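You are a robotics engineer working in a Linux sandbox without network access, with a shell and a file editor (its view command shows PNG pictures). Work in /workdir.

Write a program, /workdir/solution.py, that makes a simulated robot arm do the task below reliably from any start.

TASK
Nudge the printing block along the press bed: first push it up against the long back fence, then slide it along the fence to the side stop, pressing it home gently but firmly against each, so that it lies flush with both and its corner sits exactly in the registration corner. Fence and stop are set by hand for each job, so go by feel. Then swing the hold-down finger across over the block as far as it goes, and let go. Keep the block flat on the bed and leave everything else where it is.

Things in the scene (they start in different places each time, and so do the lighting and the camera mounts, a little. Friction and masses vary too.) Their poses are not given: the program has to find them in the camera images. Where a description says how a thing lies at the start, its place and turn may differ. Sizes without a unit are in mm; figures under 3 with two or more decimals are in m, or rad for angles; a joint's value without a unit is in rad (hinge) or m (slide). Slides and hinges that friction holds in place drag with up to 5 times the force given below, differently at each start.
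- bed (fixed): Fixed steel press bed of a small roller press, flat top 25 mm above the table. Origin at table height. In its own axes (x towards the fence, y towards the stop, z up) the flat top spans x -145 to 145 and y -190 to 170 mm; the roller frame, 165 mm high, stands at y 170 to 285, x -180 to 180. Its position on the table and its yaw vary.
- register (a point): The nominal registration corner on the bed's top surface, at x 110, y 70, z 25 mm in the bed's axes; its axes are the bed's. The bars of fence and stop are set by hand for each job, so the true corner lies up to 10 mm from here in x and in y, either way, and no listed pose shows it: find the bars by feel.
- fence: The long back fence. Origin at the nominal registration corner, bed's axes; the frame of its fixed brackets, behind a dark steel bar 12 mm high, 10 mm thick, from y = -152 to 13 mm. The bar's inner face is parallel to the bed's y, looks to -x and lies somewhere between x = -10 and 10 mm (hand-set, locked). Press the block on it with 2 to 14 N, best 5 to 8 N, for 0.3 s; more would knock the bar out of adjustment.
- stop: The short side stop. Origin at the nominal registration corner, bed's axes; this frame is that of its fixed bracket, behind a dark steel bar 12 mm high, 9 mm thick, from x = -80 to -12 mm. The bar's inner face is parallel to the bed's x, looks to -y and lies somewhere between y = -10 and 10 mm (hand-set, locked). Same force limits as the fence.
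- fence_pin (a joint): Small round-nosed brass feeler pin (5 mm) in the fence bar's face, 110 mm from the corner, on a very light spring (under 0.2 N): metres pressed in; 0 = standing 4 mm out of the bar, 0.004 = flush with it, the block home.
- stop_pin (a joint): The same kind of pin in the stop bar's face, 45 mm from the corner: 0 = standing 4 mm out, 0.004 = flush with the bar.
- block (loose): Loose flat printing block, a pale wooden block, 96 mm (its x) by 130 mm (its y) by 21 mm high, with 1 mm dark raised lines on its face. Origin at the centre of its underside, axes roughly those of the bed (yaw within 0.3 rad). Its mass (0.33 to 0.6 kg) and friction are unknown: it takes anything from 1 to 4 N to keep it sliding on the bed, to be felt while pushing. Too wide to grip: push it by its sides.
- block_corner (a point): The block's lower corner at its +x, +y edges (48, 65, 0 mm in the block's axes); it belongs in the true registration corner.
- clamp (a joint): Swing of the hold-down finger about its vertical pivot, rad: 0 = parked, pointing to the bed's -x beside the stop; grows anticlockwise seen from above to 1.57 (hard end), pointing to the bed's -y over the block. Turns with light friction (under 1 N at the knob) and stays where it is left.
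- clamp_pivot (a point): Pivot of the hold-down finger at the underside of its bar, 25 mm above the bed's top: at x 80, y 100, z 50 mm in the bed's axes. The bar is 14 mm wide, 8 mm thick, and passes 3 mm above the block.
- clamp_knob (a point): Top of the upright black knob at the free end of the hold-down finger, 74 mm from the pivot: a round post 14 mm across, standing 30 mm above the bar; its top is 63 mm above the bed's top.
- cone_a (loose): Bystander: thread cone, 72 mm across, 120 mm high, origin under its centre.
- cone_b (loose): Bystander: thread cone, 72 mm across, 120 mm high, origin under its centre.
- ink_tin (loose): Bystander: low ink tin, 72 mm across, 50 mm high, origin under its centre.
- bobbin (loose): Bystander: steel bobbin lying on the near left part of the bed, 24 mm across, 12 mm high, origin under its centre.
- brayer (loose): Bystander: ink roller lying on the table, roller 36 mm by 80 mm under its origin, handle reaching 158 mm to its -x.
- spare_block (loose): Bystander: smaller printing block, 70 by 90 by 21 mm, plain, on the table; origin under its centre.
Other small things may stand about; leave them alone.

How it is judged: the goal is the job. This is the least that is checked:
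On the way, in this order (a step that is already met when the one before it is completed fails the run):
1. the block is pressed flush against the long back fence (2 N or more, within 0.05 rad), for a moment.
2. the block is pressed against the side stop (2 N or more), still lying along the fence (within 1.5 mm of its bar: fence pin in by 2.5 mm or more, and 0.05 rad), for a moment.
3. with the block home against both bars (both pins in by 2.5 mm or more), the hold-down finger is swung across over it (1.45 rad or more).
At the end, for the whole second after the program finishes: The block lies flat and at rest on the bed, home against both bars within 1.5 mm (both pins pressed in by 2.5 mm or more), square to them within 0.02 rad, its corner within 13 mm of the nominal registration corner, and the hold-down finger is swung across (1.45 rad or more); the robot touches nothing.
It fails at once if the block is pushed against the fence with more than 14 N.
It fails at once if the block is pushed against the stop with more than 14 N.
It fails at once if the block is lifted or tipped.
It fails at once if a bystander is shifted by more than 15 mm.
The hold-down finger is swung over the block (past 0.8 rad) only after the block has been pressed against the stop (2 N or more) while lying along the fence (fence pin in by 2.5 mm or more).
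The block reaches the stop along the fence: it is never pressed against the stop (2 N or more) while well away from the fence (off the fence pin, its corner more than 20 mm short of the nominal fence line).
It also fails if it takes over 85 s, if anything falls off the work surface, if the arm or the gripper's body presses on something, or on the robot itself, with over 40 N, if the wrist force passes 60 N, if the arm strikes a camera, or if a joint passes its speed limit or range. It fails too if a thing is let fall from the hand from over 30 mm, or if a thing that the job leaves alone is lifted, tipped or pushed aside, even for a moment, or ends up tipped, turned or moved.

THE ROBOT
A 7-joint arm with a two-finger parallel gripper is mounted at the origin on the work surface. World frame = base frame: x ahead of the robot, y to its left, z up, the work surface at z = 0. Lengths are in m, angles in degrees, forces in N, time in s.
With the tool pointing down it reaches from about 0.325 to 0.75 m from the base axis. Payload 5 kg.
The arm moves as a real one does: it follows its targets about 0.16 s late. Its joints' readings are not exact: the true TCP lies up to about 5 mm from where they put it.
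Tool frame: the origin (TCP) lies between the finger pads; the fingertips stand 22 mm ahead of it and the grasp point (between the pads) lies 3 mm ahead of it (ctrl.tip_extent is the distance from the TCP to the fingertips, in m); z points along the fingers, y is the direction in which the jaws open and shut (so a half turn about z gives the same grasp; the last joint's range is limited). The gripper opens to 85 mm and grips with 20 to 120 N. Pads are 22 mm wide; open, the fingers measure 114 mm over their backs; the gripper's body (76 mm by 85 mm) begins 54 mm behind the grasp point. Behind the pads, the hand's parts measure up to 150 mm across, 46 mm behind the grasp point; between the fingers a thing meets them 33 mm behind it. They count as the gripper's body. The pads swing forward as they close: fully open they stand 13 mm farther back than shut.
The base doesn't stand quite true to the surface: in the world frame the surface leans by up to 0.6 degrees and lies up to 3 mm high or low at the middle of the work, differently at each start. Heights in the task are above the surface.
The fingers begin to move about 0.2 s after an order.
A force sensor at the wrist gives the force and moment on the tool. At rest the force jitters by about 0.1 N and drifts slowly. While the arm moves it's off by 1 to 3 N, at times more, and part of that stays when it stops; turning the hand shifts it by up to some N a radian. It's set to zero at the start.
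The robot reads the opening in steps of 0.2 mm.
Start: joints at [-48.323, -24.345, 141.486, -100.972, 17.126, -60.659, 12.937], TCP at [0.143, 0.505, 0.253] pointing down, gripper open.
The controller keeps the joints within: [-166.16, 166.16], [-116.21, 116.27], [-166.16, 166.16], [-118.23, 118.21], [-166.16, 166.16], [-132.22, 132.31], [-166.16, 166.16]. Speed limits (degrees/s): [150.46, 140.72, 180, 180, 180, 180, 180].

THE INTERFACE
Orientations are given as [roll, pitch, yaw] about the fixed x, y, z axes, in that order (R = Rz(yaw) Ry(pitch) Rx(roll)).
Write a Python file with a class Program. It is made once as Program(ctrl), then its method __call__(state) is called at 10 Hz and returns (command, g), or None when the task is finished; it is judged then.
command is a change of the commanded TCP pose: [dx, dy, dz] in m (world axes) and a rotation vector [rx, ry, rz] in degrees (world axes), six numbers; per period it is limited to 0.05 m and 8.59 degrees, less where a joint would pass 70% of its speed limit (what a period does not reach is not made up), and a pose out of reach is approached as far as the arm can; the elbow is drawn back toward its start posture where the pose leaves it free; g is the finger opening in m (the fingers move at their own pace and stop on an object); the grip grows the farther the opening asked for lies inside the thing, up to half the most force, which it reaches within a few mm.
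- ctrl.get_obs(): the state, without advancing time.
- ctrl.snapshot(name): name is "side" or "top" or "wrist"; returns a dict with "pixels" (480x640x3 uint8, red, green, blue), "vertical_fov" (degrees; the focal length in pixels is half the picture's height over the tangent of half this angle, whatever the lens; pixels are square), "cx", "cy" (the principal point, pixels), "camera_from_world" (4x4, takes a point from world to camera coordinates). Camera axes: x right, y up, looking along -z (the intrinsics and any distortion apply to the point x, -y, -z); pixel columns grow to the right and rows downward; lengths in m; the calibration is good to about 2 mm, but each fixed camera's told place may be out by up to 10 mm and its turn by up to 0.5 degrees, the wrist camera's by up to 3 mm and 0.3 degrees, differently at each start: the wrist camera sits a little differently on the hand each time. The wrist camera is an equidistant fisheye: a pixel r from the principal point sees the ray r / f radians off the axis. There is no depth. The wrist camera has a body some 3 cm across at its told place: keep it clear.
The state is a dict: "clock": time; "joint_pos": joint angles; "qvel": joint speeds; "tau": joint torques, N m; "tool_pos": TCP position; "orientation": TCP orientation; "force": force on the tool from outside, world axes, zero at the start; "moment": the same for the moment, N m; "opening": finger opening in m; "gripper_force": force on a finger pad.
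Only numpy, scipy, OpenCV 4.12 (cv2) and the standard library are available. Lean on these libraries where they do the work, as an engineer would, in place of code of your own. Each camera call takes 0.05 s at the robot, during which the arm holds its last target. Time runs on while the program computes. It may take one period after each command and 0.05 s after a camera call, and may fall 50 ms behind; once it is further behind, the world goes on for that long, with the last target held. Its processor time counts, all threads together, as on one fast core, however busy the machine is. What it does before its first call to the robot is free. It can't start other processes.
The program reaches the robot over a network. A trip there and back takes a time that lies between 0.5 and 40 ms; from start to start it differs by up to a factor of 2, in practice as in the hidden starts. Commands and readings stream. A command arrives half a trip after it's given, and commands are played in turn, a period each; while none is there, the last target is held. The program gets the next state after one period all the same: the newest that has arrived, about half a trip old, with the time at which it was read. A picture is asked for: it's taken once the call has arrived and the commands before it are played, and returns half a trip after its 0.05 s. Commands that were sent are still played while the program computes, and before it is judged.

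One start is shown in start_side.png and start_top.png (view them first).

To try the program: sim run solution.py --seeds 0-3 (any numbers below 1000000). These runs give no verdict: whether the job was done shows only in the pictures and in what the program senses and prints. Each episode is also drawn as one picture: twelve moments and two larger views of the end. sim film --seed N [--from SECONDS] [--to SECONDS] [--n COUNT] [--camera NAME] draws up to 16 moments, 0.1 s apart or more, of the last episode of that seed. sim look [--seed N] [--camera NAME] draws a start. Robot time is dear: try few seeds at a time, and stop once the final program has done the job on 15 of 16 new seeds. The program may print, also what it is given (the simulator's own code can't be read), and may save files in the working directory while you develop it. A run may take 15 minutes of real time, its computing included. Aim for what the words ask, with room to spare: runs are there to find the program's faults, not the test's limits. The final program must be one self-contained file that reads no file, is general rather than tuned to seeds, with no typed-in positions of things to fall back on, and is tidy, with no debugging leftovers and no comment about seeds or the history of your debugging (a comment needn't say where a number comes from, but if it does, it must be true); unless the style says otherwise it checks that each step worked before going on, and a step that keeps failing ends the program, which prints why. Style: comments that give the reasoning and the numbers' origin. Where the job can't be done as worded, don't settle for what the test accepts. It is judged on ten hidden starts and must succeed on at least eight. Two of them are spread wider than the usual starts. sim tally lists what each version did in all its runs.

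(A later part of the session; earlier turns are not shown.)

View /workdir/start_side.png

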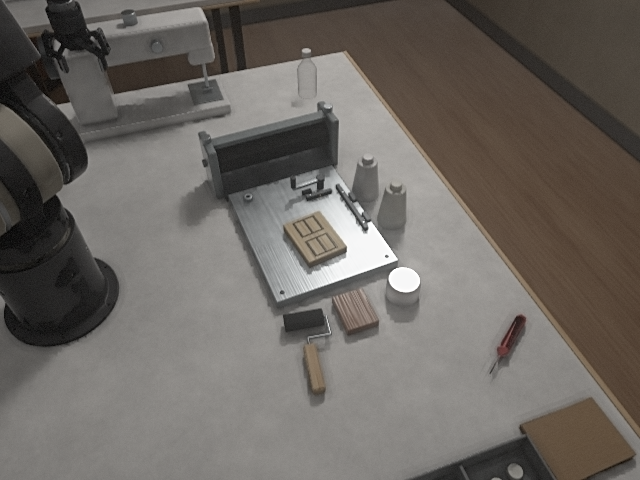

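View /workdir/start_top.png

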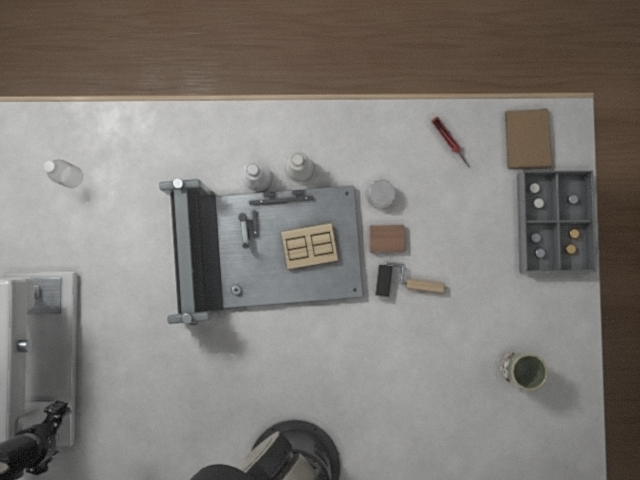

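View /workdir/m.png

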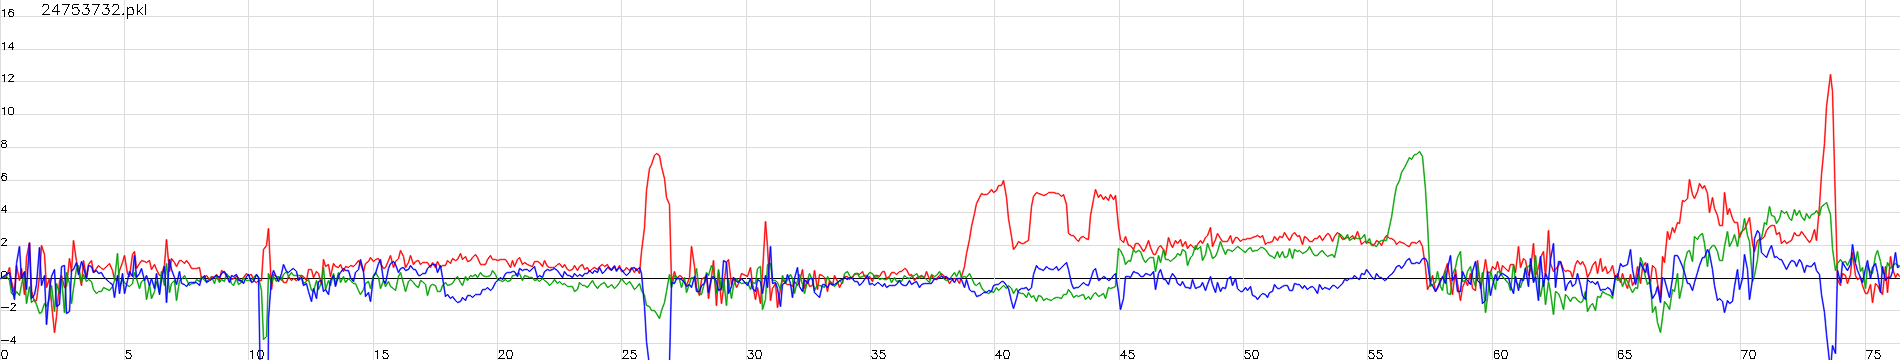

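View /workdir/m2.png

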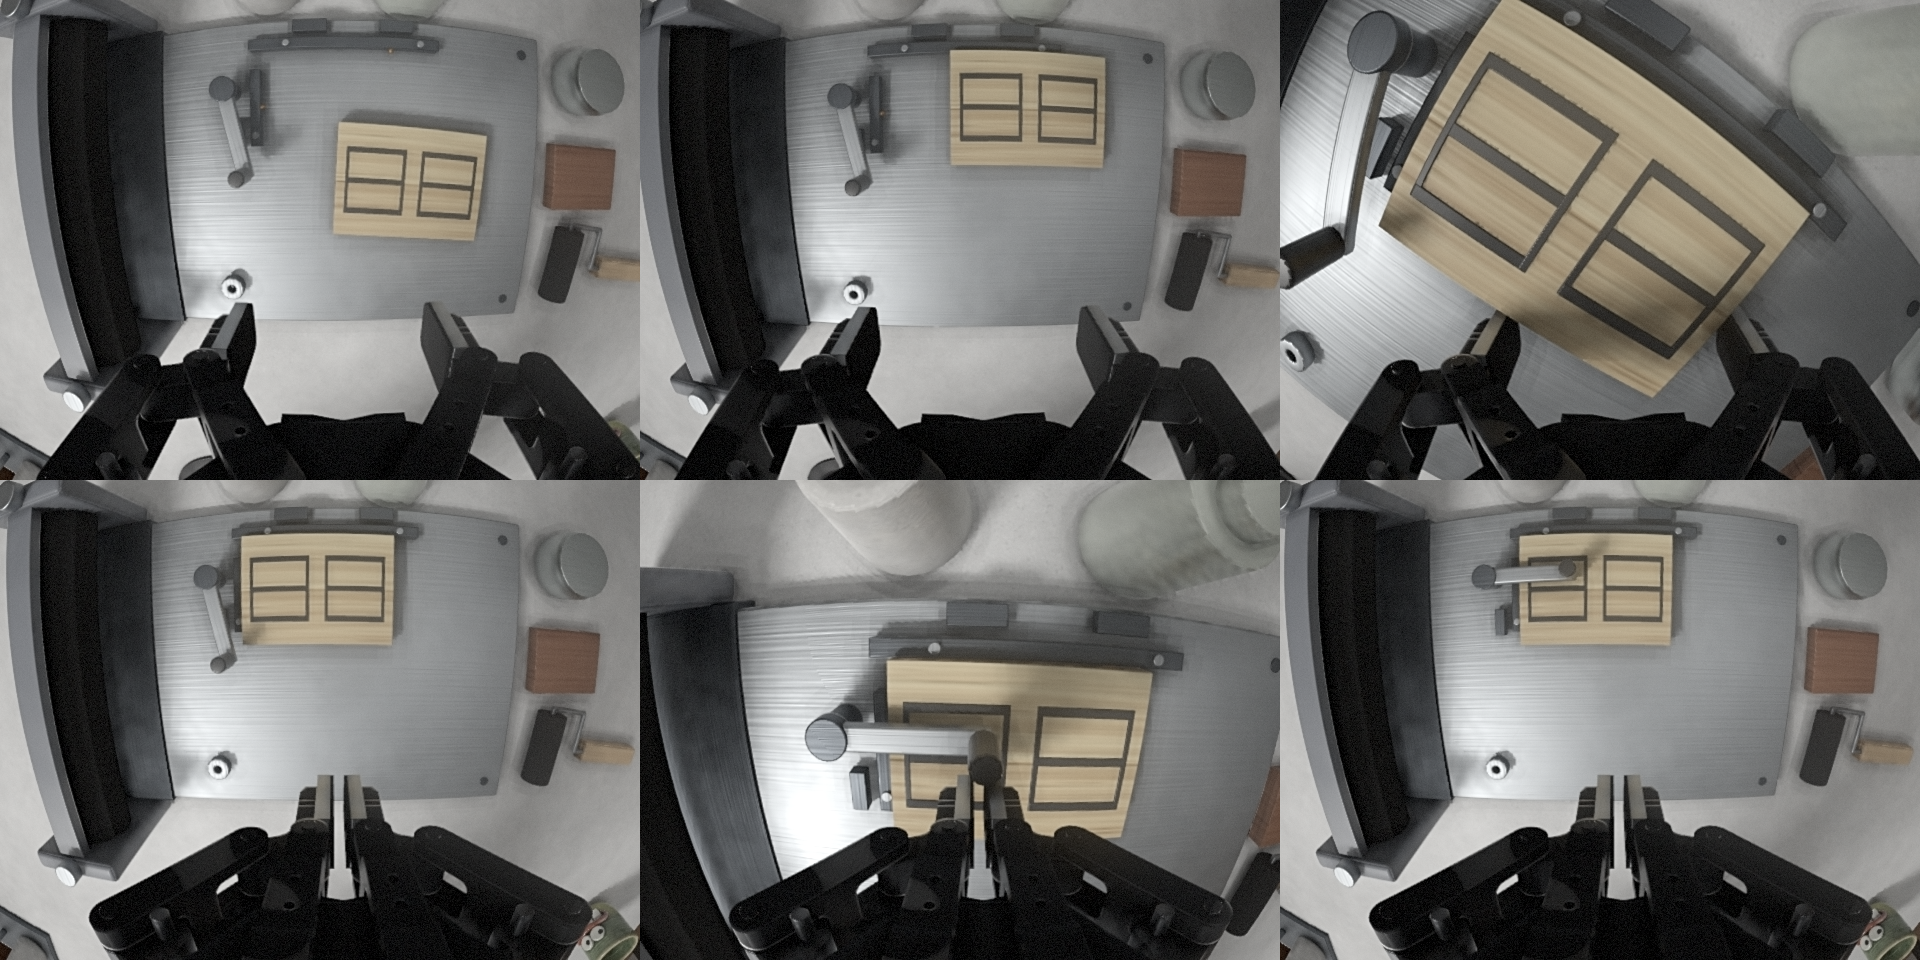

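```bash
cd /workdir; python3 -c "
import pickle,glob,numpy as np
np.set_printoptions(precision=0,suppress=True,linewidth=200)
log,sn=pickle.load(open(sorted(glob.glob('d/r_*'))[-1],'rb'))
for l in log[::20]: print('%.0f'%l['clock'],l['tool_pos']*1e3,l['orientation'],l['joint_pos'],l['tau'])
"
```

```text
0 [143. 505. 253.] [180.   0.  74.] [ -48.  -24.  141. -101.   17.  -61.   13.] [ -1.  55. -12.  23.  -2.  -0.   0.]
2 [431. 278. 245.] [180.  -0.  42.] [ -86.  -25.  137. -104.   20.  -59.    1.] [-12.  48. -16.  18.   0.   2.  -0.]
4 [503. -13. 237.] [-180.   -0.   15.] [-118.  -25.  135. -107.   21.  -57.   -8.] [-7. 57. -8. 18. -3.  2.  0.]
6 [481. -82. 101.] [-180.    3.   16.] [-137.  -39.  150. -111.   29.  -41.  -20.] [ -9.  62. -10.  18.   1.   2.  -0.]
8 [482. -82.  49.] [-180.    4.   16.] [-141.  -46.  155. -110.   31.  -36.  -22.] [ -8.  74. -12.  15.   1.   1.  -0.]
10 [482. -82.  41.] [-180.    5.   16.] [-141.  -47.  156. -110.   32.  -35.  -22.] [ -7.  78. -12.  15.   1.   1.  -0.]
12 [483. -82.  49.] [180.   4.  16.] [-141.  -46.  155. -110.   31.  -36.  -22.] [ -3.  91. -12.  11.   1.   1.  -0.]
14 [506. -75.  48.] [-180.    0.   16.] [-141.  -45.  156. -109.   32.  -33.  -22.] [ -7.  90. -12.  16.   1.   2.  -0.]
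16 [529. -69.  48.] [-180.   -0.   16.] [-142.  -47.  156. -105.   31.  -35.  -21.] [ -7.  81. -21.  17.  -3.  -1.   0.]
18 [541. -65.  48.] [-180.   -0.   16.] [-142.  -48.  156. -103.   31.  -36.  -20.] [ -7.  82. -13.  18.  -3.  -1.   0.]
20 [546. -64.  48.] [-180.   -0.   16.] [-142.  -48.  156. -102.   30.  -36.  -20.] [ -7.  83. -13.  18.  -3.  -1.   0.]
22 [550. -63.  48.] [-180.   -0.   16.] [-143.  -48.  156. -101.   30.  -37.  -19.] [ -7.  84. -13.  18.  -3.  -1.   0.]
24 [555. -61.  48.] [-180.   -0.   16.] [-143.  -49.  157. -100.   30.  -37.  -19.] [ -7.  85. -14.  19.  -3.  -1.   0.]
26 [559. -60.  48.] [-180.    0.   16.] [-143.  -49.  157.  -99.   29.  -38.  -18.] [ -6.  85. -13.  22.  -3.   1.   0.]
28 [555. -61. 118.] [-180.   -0.   16.] [-140.  -41.  152. -100.   26.  -45.  -17.] [ -1.  54. -15.  20.  -3.  -1.   0.]
30 [526. -37. 218.] [-180.   -0.   22.] [-129.  -28.  145. -103.   19.  -55.  -14.] [-35.  21.  -1.  28.   0.   2.  -0.]
32 [589. -99.  79.] [-180.   -0.   51.] [-150.  -48.  160.  -92.   21.  -45.  -51.] [ -6.  86. -12.  15.   1.   2.  -0.]
34 [590. -99.  44.] [-180.   -0.   51.] [-151.  -51.  160.  -92.   24.  -41.  -53.] [  7.  92. -21.  20.   1.  -2.  -0.]
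36 [593. -98.  45.] [-180.   -0.   51.] [-150.  -52.  159.  -91.   25.  -42.  -53.] [  7.  92. -21.  20.   1.  -2.  -0.]
38 [596. -97.  45.] [-180.   -0.   51.] [-150.  -52.  159.  -90.   25.  -42.  -53.] [  7.  92. -21.  21.   1.  -2.  -0.]
40 [596. -97.  44.] [-180.   -0.   51.] [-150.  -52.  159.  -90.   25.  -42.  -53.] [  8. 100. -22.  16.   1.   2.   0.]
42 [596. -97.  45.] [-180.   -0.   51.] [-150.  -52.  159.  -90.   25.  -42.  -53.] [  7.  99. -22.  18.   1.   2.   0.]
44 [596. -97.  45.] [-180.   -0.   51.] [-150.  -52.  159.  -90.   25.  -42.  -53.] [  4.  95. -22.  23.   1.   1.   0.]
46 [591. -79.  45.] [-180.   -0.   51.] [-148.  -52.  159.  -92.   26.  -41.  -52.] [  8. 104. -21.  14.   1.   2.   0.]
48 [585. -56.  45.] [-180.   -0.   51.] [-145.  -51.  159.  -94.   26.  -40.  -50.] [  9. 103. -21.  14.   1.   2.   0.]
50 [582. -45.  45.] [-180.   -0.   51.] [-144.  -51.  158.  -95.   26.  -40.  -50.] [  8. 102. -21.  14.   1.   2.   0.]
52 [581. -40.  45.] [-180.   -0.   51.] [-143.  -51.  158.  -95.   27.  -40.  -49.] [  8. 102. -21.  14.   1.   2.   0.]
54 [579. -36.  45.] [-180.   -0.   51.] [-143.  -50.  158.  -95.   27.  -39.  -49.] [  9. 102. -20.  14.   1.   2.   0.]
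56 [578. -33.  45.] [180.  -0.  51.] [-142.  -50.  158.  -96.   27.  -39.  -49.] [ 11. 103. -18.  14.   2.   2.   0.]
59 [574. -40.  89.] [-180.   -0.   51.] [-141.  -45.  156.  -97.   25.  -43.  -48.] [  6.  80. -20.  21.  -3.  -2.   0.]
61 [514. -28. 247.] [-180.   -0.   16.] [-120.  -27.  132. -103.   23.  -60.  -12.] [-5. 46. -8. 18. -3.  2.  0.]
63 [511.  96. 144.] [180.  -0. -70.] [-110.  -50.  125. -104.   50.  -54.   62.] [  3.  96. -25.  17.   0.   2.   0.]
65 [510. 114.  95.] [-180.   -0.  -81.] [-112.  -50.  136. -106.   48.  -45.   79.] [ -8.  86. -17.   9.  -3.   2.   0.]
67 [515.  78.  95.] [180.  -0. -54.] [-120.  -43.  147. -107.   36.  -40.   61.] [-10.  83. -14.  15.  -4.   2.  -0.]
69 [544.  43.  95.] [-180.   -0.  -20.] [-131.  -41.  157. -103.   23.  -40.   34.] [ -6.  78. -11.  24.  -3.  -0.  -0.]
71 [580.  31.  95.] [-180.   -0.    9.] [-137.  -44.  161.  -95.   19.  -44.    6.] [  7.  82. -19.  24.   0.  -1.  -0.]
73 [588.  31.  95.] [-180.   -0.   15.] [-137.  -45.  159.  -93.   21.  -45.   -2.] [  9.  86. -18.  24.   1.  -1.  -0.]
75 [585.  30. 122.] [-180.   -0.   18.] [-135.  -43.  156.  -94.   22.  -48.   -6.] [  4.  68. -18.  22.  -3.  -1.   0.]
```

```bash
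cd /workdir; cat > probe3.py <<'E'
import numpy as np
from scipy.spatial.transform import Rotation as R
np.set_printoptions(precision=1,suppress=True,linewidth=200)
class Program:
    def __init__(s,ctrl): s.gen=s.run()
    def __call__(s,st):
        s.st=st
        try: return next(s.gen), 0.08
        except StopIteration: return None
    def go(s,q,n,pr=False):
        q0=s.q; P=lambda q:np.array([q[0]*np.cos(np.radians(q[1])),q[0]*np.sin(np.radians(q[1])),q[2]])
        for i,u in enumerate((1-np.cos(np.pi*np.arange(1,n+1)/n))/2):
            k=q0+u*(np.array(q)-q0); c=np.r_[P(k)-P(s.q),0,0,k[3]-s.q[3]]; s.q=k
            if pr and i%3==0: print(k[1].round(1),s.st['joint_pos'],s.st['tau'],(P(k)-s.st['tool_pos'])*1e3)
            yield c
    def run(s):
        p=s.st['tool_pos']; s.q=np.array([np.hypot(*p[:2]),np.degrees(np.arctan2(p[1],p[0])),p[2],s.st['orientation'][2]])
        yield from s.go([.54,-12,.25,10],30)
        yield from s.go([.56,-18,.09,35],12)
        yield from s.go([.56,-40,.09,35],45,True)
        yield from s.go([.56,-40,.09,35],15,True)
E
sim run probe3.py --seeds 1
```

```text
seed 1: ran (11.5 s)
  peaks (forces smoothed over 0.04 s; joint_speed as a share of its limit): {'wrist_N': 0.63, 'joint_speed': 0.3}
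  printed:
    -18.0 [-154.3  -42.2  157.5 -100.2   22.4  -42.5  -41.9] [ 29.1 137.5 -23.5  22.8  -2.6   0.7  -0.1] [ 2.7 -2.5 -6.2]
    -18.4 [-154.9  -42.7  158.  -100.    22.6  -41.6  -43.8] [ -3.2  83.2 -19.1  20.4   0.6   1.5  -0.2] [-1.4 -4.3 -1.2]
    -19.3 [-155.3  -42.8  157.8 -100.    22.8  -41.6  -44.5] [-10.6  78.5 -18.8  20.6   0.7   1.4  -0.2] [-3.  -7.9 -1. ]
    -20.6 [-156.2  -43.   157.6 -100.    23.   -41.6  -45.6] [-10.5  81.  -19.2  20.6   0.7   0.4  -0.2] [ -3.7 -10.   -0.2]
    -22.2 [-157.5  -43.   157.6 -100.    23.1  -41.6  -47. ] [-10.5  78.8 -19.3  20.5   0.7  -0.9  -0.2] [ -5.2 -12.7  -0.3]
    -24.2 [-159.2  -43.   157.5 -100.    23.1  -41.6  -48.8] [ -9.4  78.7 -19.7  20.6   0.7  -1.5  -0.2] [ -6.4 -14.7  -0.3]
    -26.3 [-161.1  -43.1  157.3 -100.    23.4  -41.6  -51. ] [ -7.9  77.1 -20.4  20.6   0.8  -1.6  -0.2] [ -7.6 -16.   -0.3]
    -28.6 [-162.9  -43.4  156.6  -99.9   24.2  -41.8  -53.9] [ -5.2  74.2 -21.9  20.6   1.   -1.6  -0.2] [ -8.6 -16.5  -0.3]
    -30.9 [-164.4  -44.   154.9  -99.8   26.1  -42.1  -58. ] [ -2.9  70.7 -23.7  20.5   1.1  -1.7  -0.2] [ -9.2 -16.3  -0.3]
    -33.1 [-165.2  -45.3  151.8  -99.5   29.6  -42.7  -63.5] [ -4.3  71.8 -24.   20.1   1.1  -1.7  -0.2] [ -9.5 -15.3  -0.3]
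    -35.2 [-165.5  -47.2  147.8  -99.1   34.3  -43.9  -69.9] [ -5.7  74.2 -24.4  19.5   1.   -1.7  -0.2] [ -9.1 -13.8  -0.2]
    -36.9 [-165.7  -49.6  143.3  -98.7   39.6  -45.5  -76.6] [ -6.2  76.9 -25.3  18.7   0.8  -1.7  -0.2] [ -8.2 -11.7  -0.2]
    -38.3 [-165.8  -52.3  138.7  -98.1   44.9  -47.6  -83.1] [ -6.4  80.9 -26.1  17.9   0.7  -1.7  -0.2] [-6.7 -9.1 -0.1]
    -39.3 [-165.9  -55.1  134.3  -97.6   49.9  -49.9  -88.7] [ -6.6  87.9 -26.4  16.9   0.6  -1.7  -0.2] [-4.8 -6.4 -0.1]
    -39.9 [-166.   -57.5  130.8  -97.2   53.9  -52.1  -93. ] [ -6.5  96.9 -26.   16.    0.3  -1.5  -0.2] [-2.6 -3.5 -0. ]
    -40.0 [-166.   -59.   128.8  -96.9   56.2  -53.5  -95.3] [ -6.6 106.5 -24.8  15.5   0.1  -1.3  -0.1] [-0.4 -0.8 -0.1]
    -40.0 [-166.   -59.3  128.4  -96.9   56.7  -53.8  -95.8] [ -6.8  92.3 -29.1  15.5   0.4  -1.6  -0.2] [-0.2 -0.5 -0.4]
    -40.0 [-166.   -59.3  128.4  -96.9   56.7  -53.8  -95.8] [ -6.8  85.6 -29.2  15.6   0.5  -1.6  -0.2] [-0.2 -0.3 -0.5]
    -40.0 [-166.   -59.3  128.4  -96.9   56.7  -53.8  -95.8] [ -6.8  88.1 -29.3  15.6   0.5  -1.6  -0.2] [ 0.  -0.2 -0.2]
    -40.0 [-166.   -59.3  128.4  -96.9   56.7  -53.8  -95.8] [ -6.8  87.8 -29.3  15.6   0.5  -1.6  -0.2] [ 0.  -0.2 -0.3]
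seed 1 drawn, picture: /workdir/pics/film_15_1.png
1 run
```

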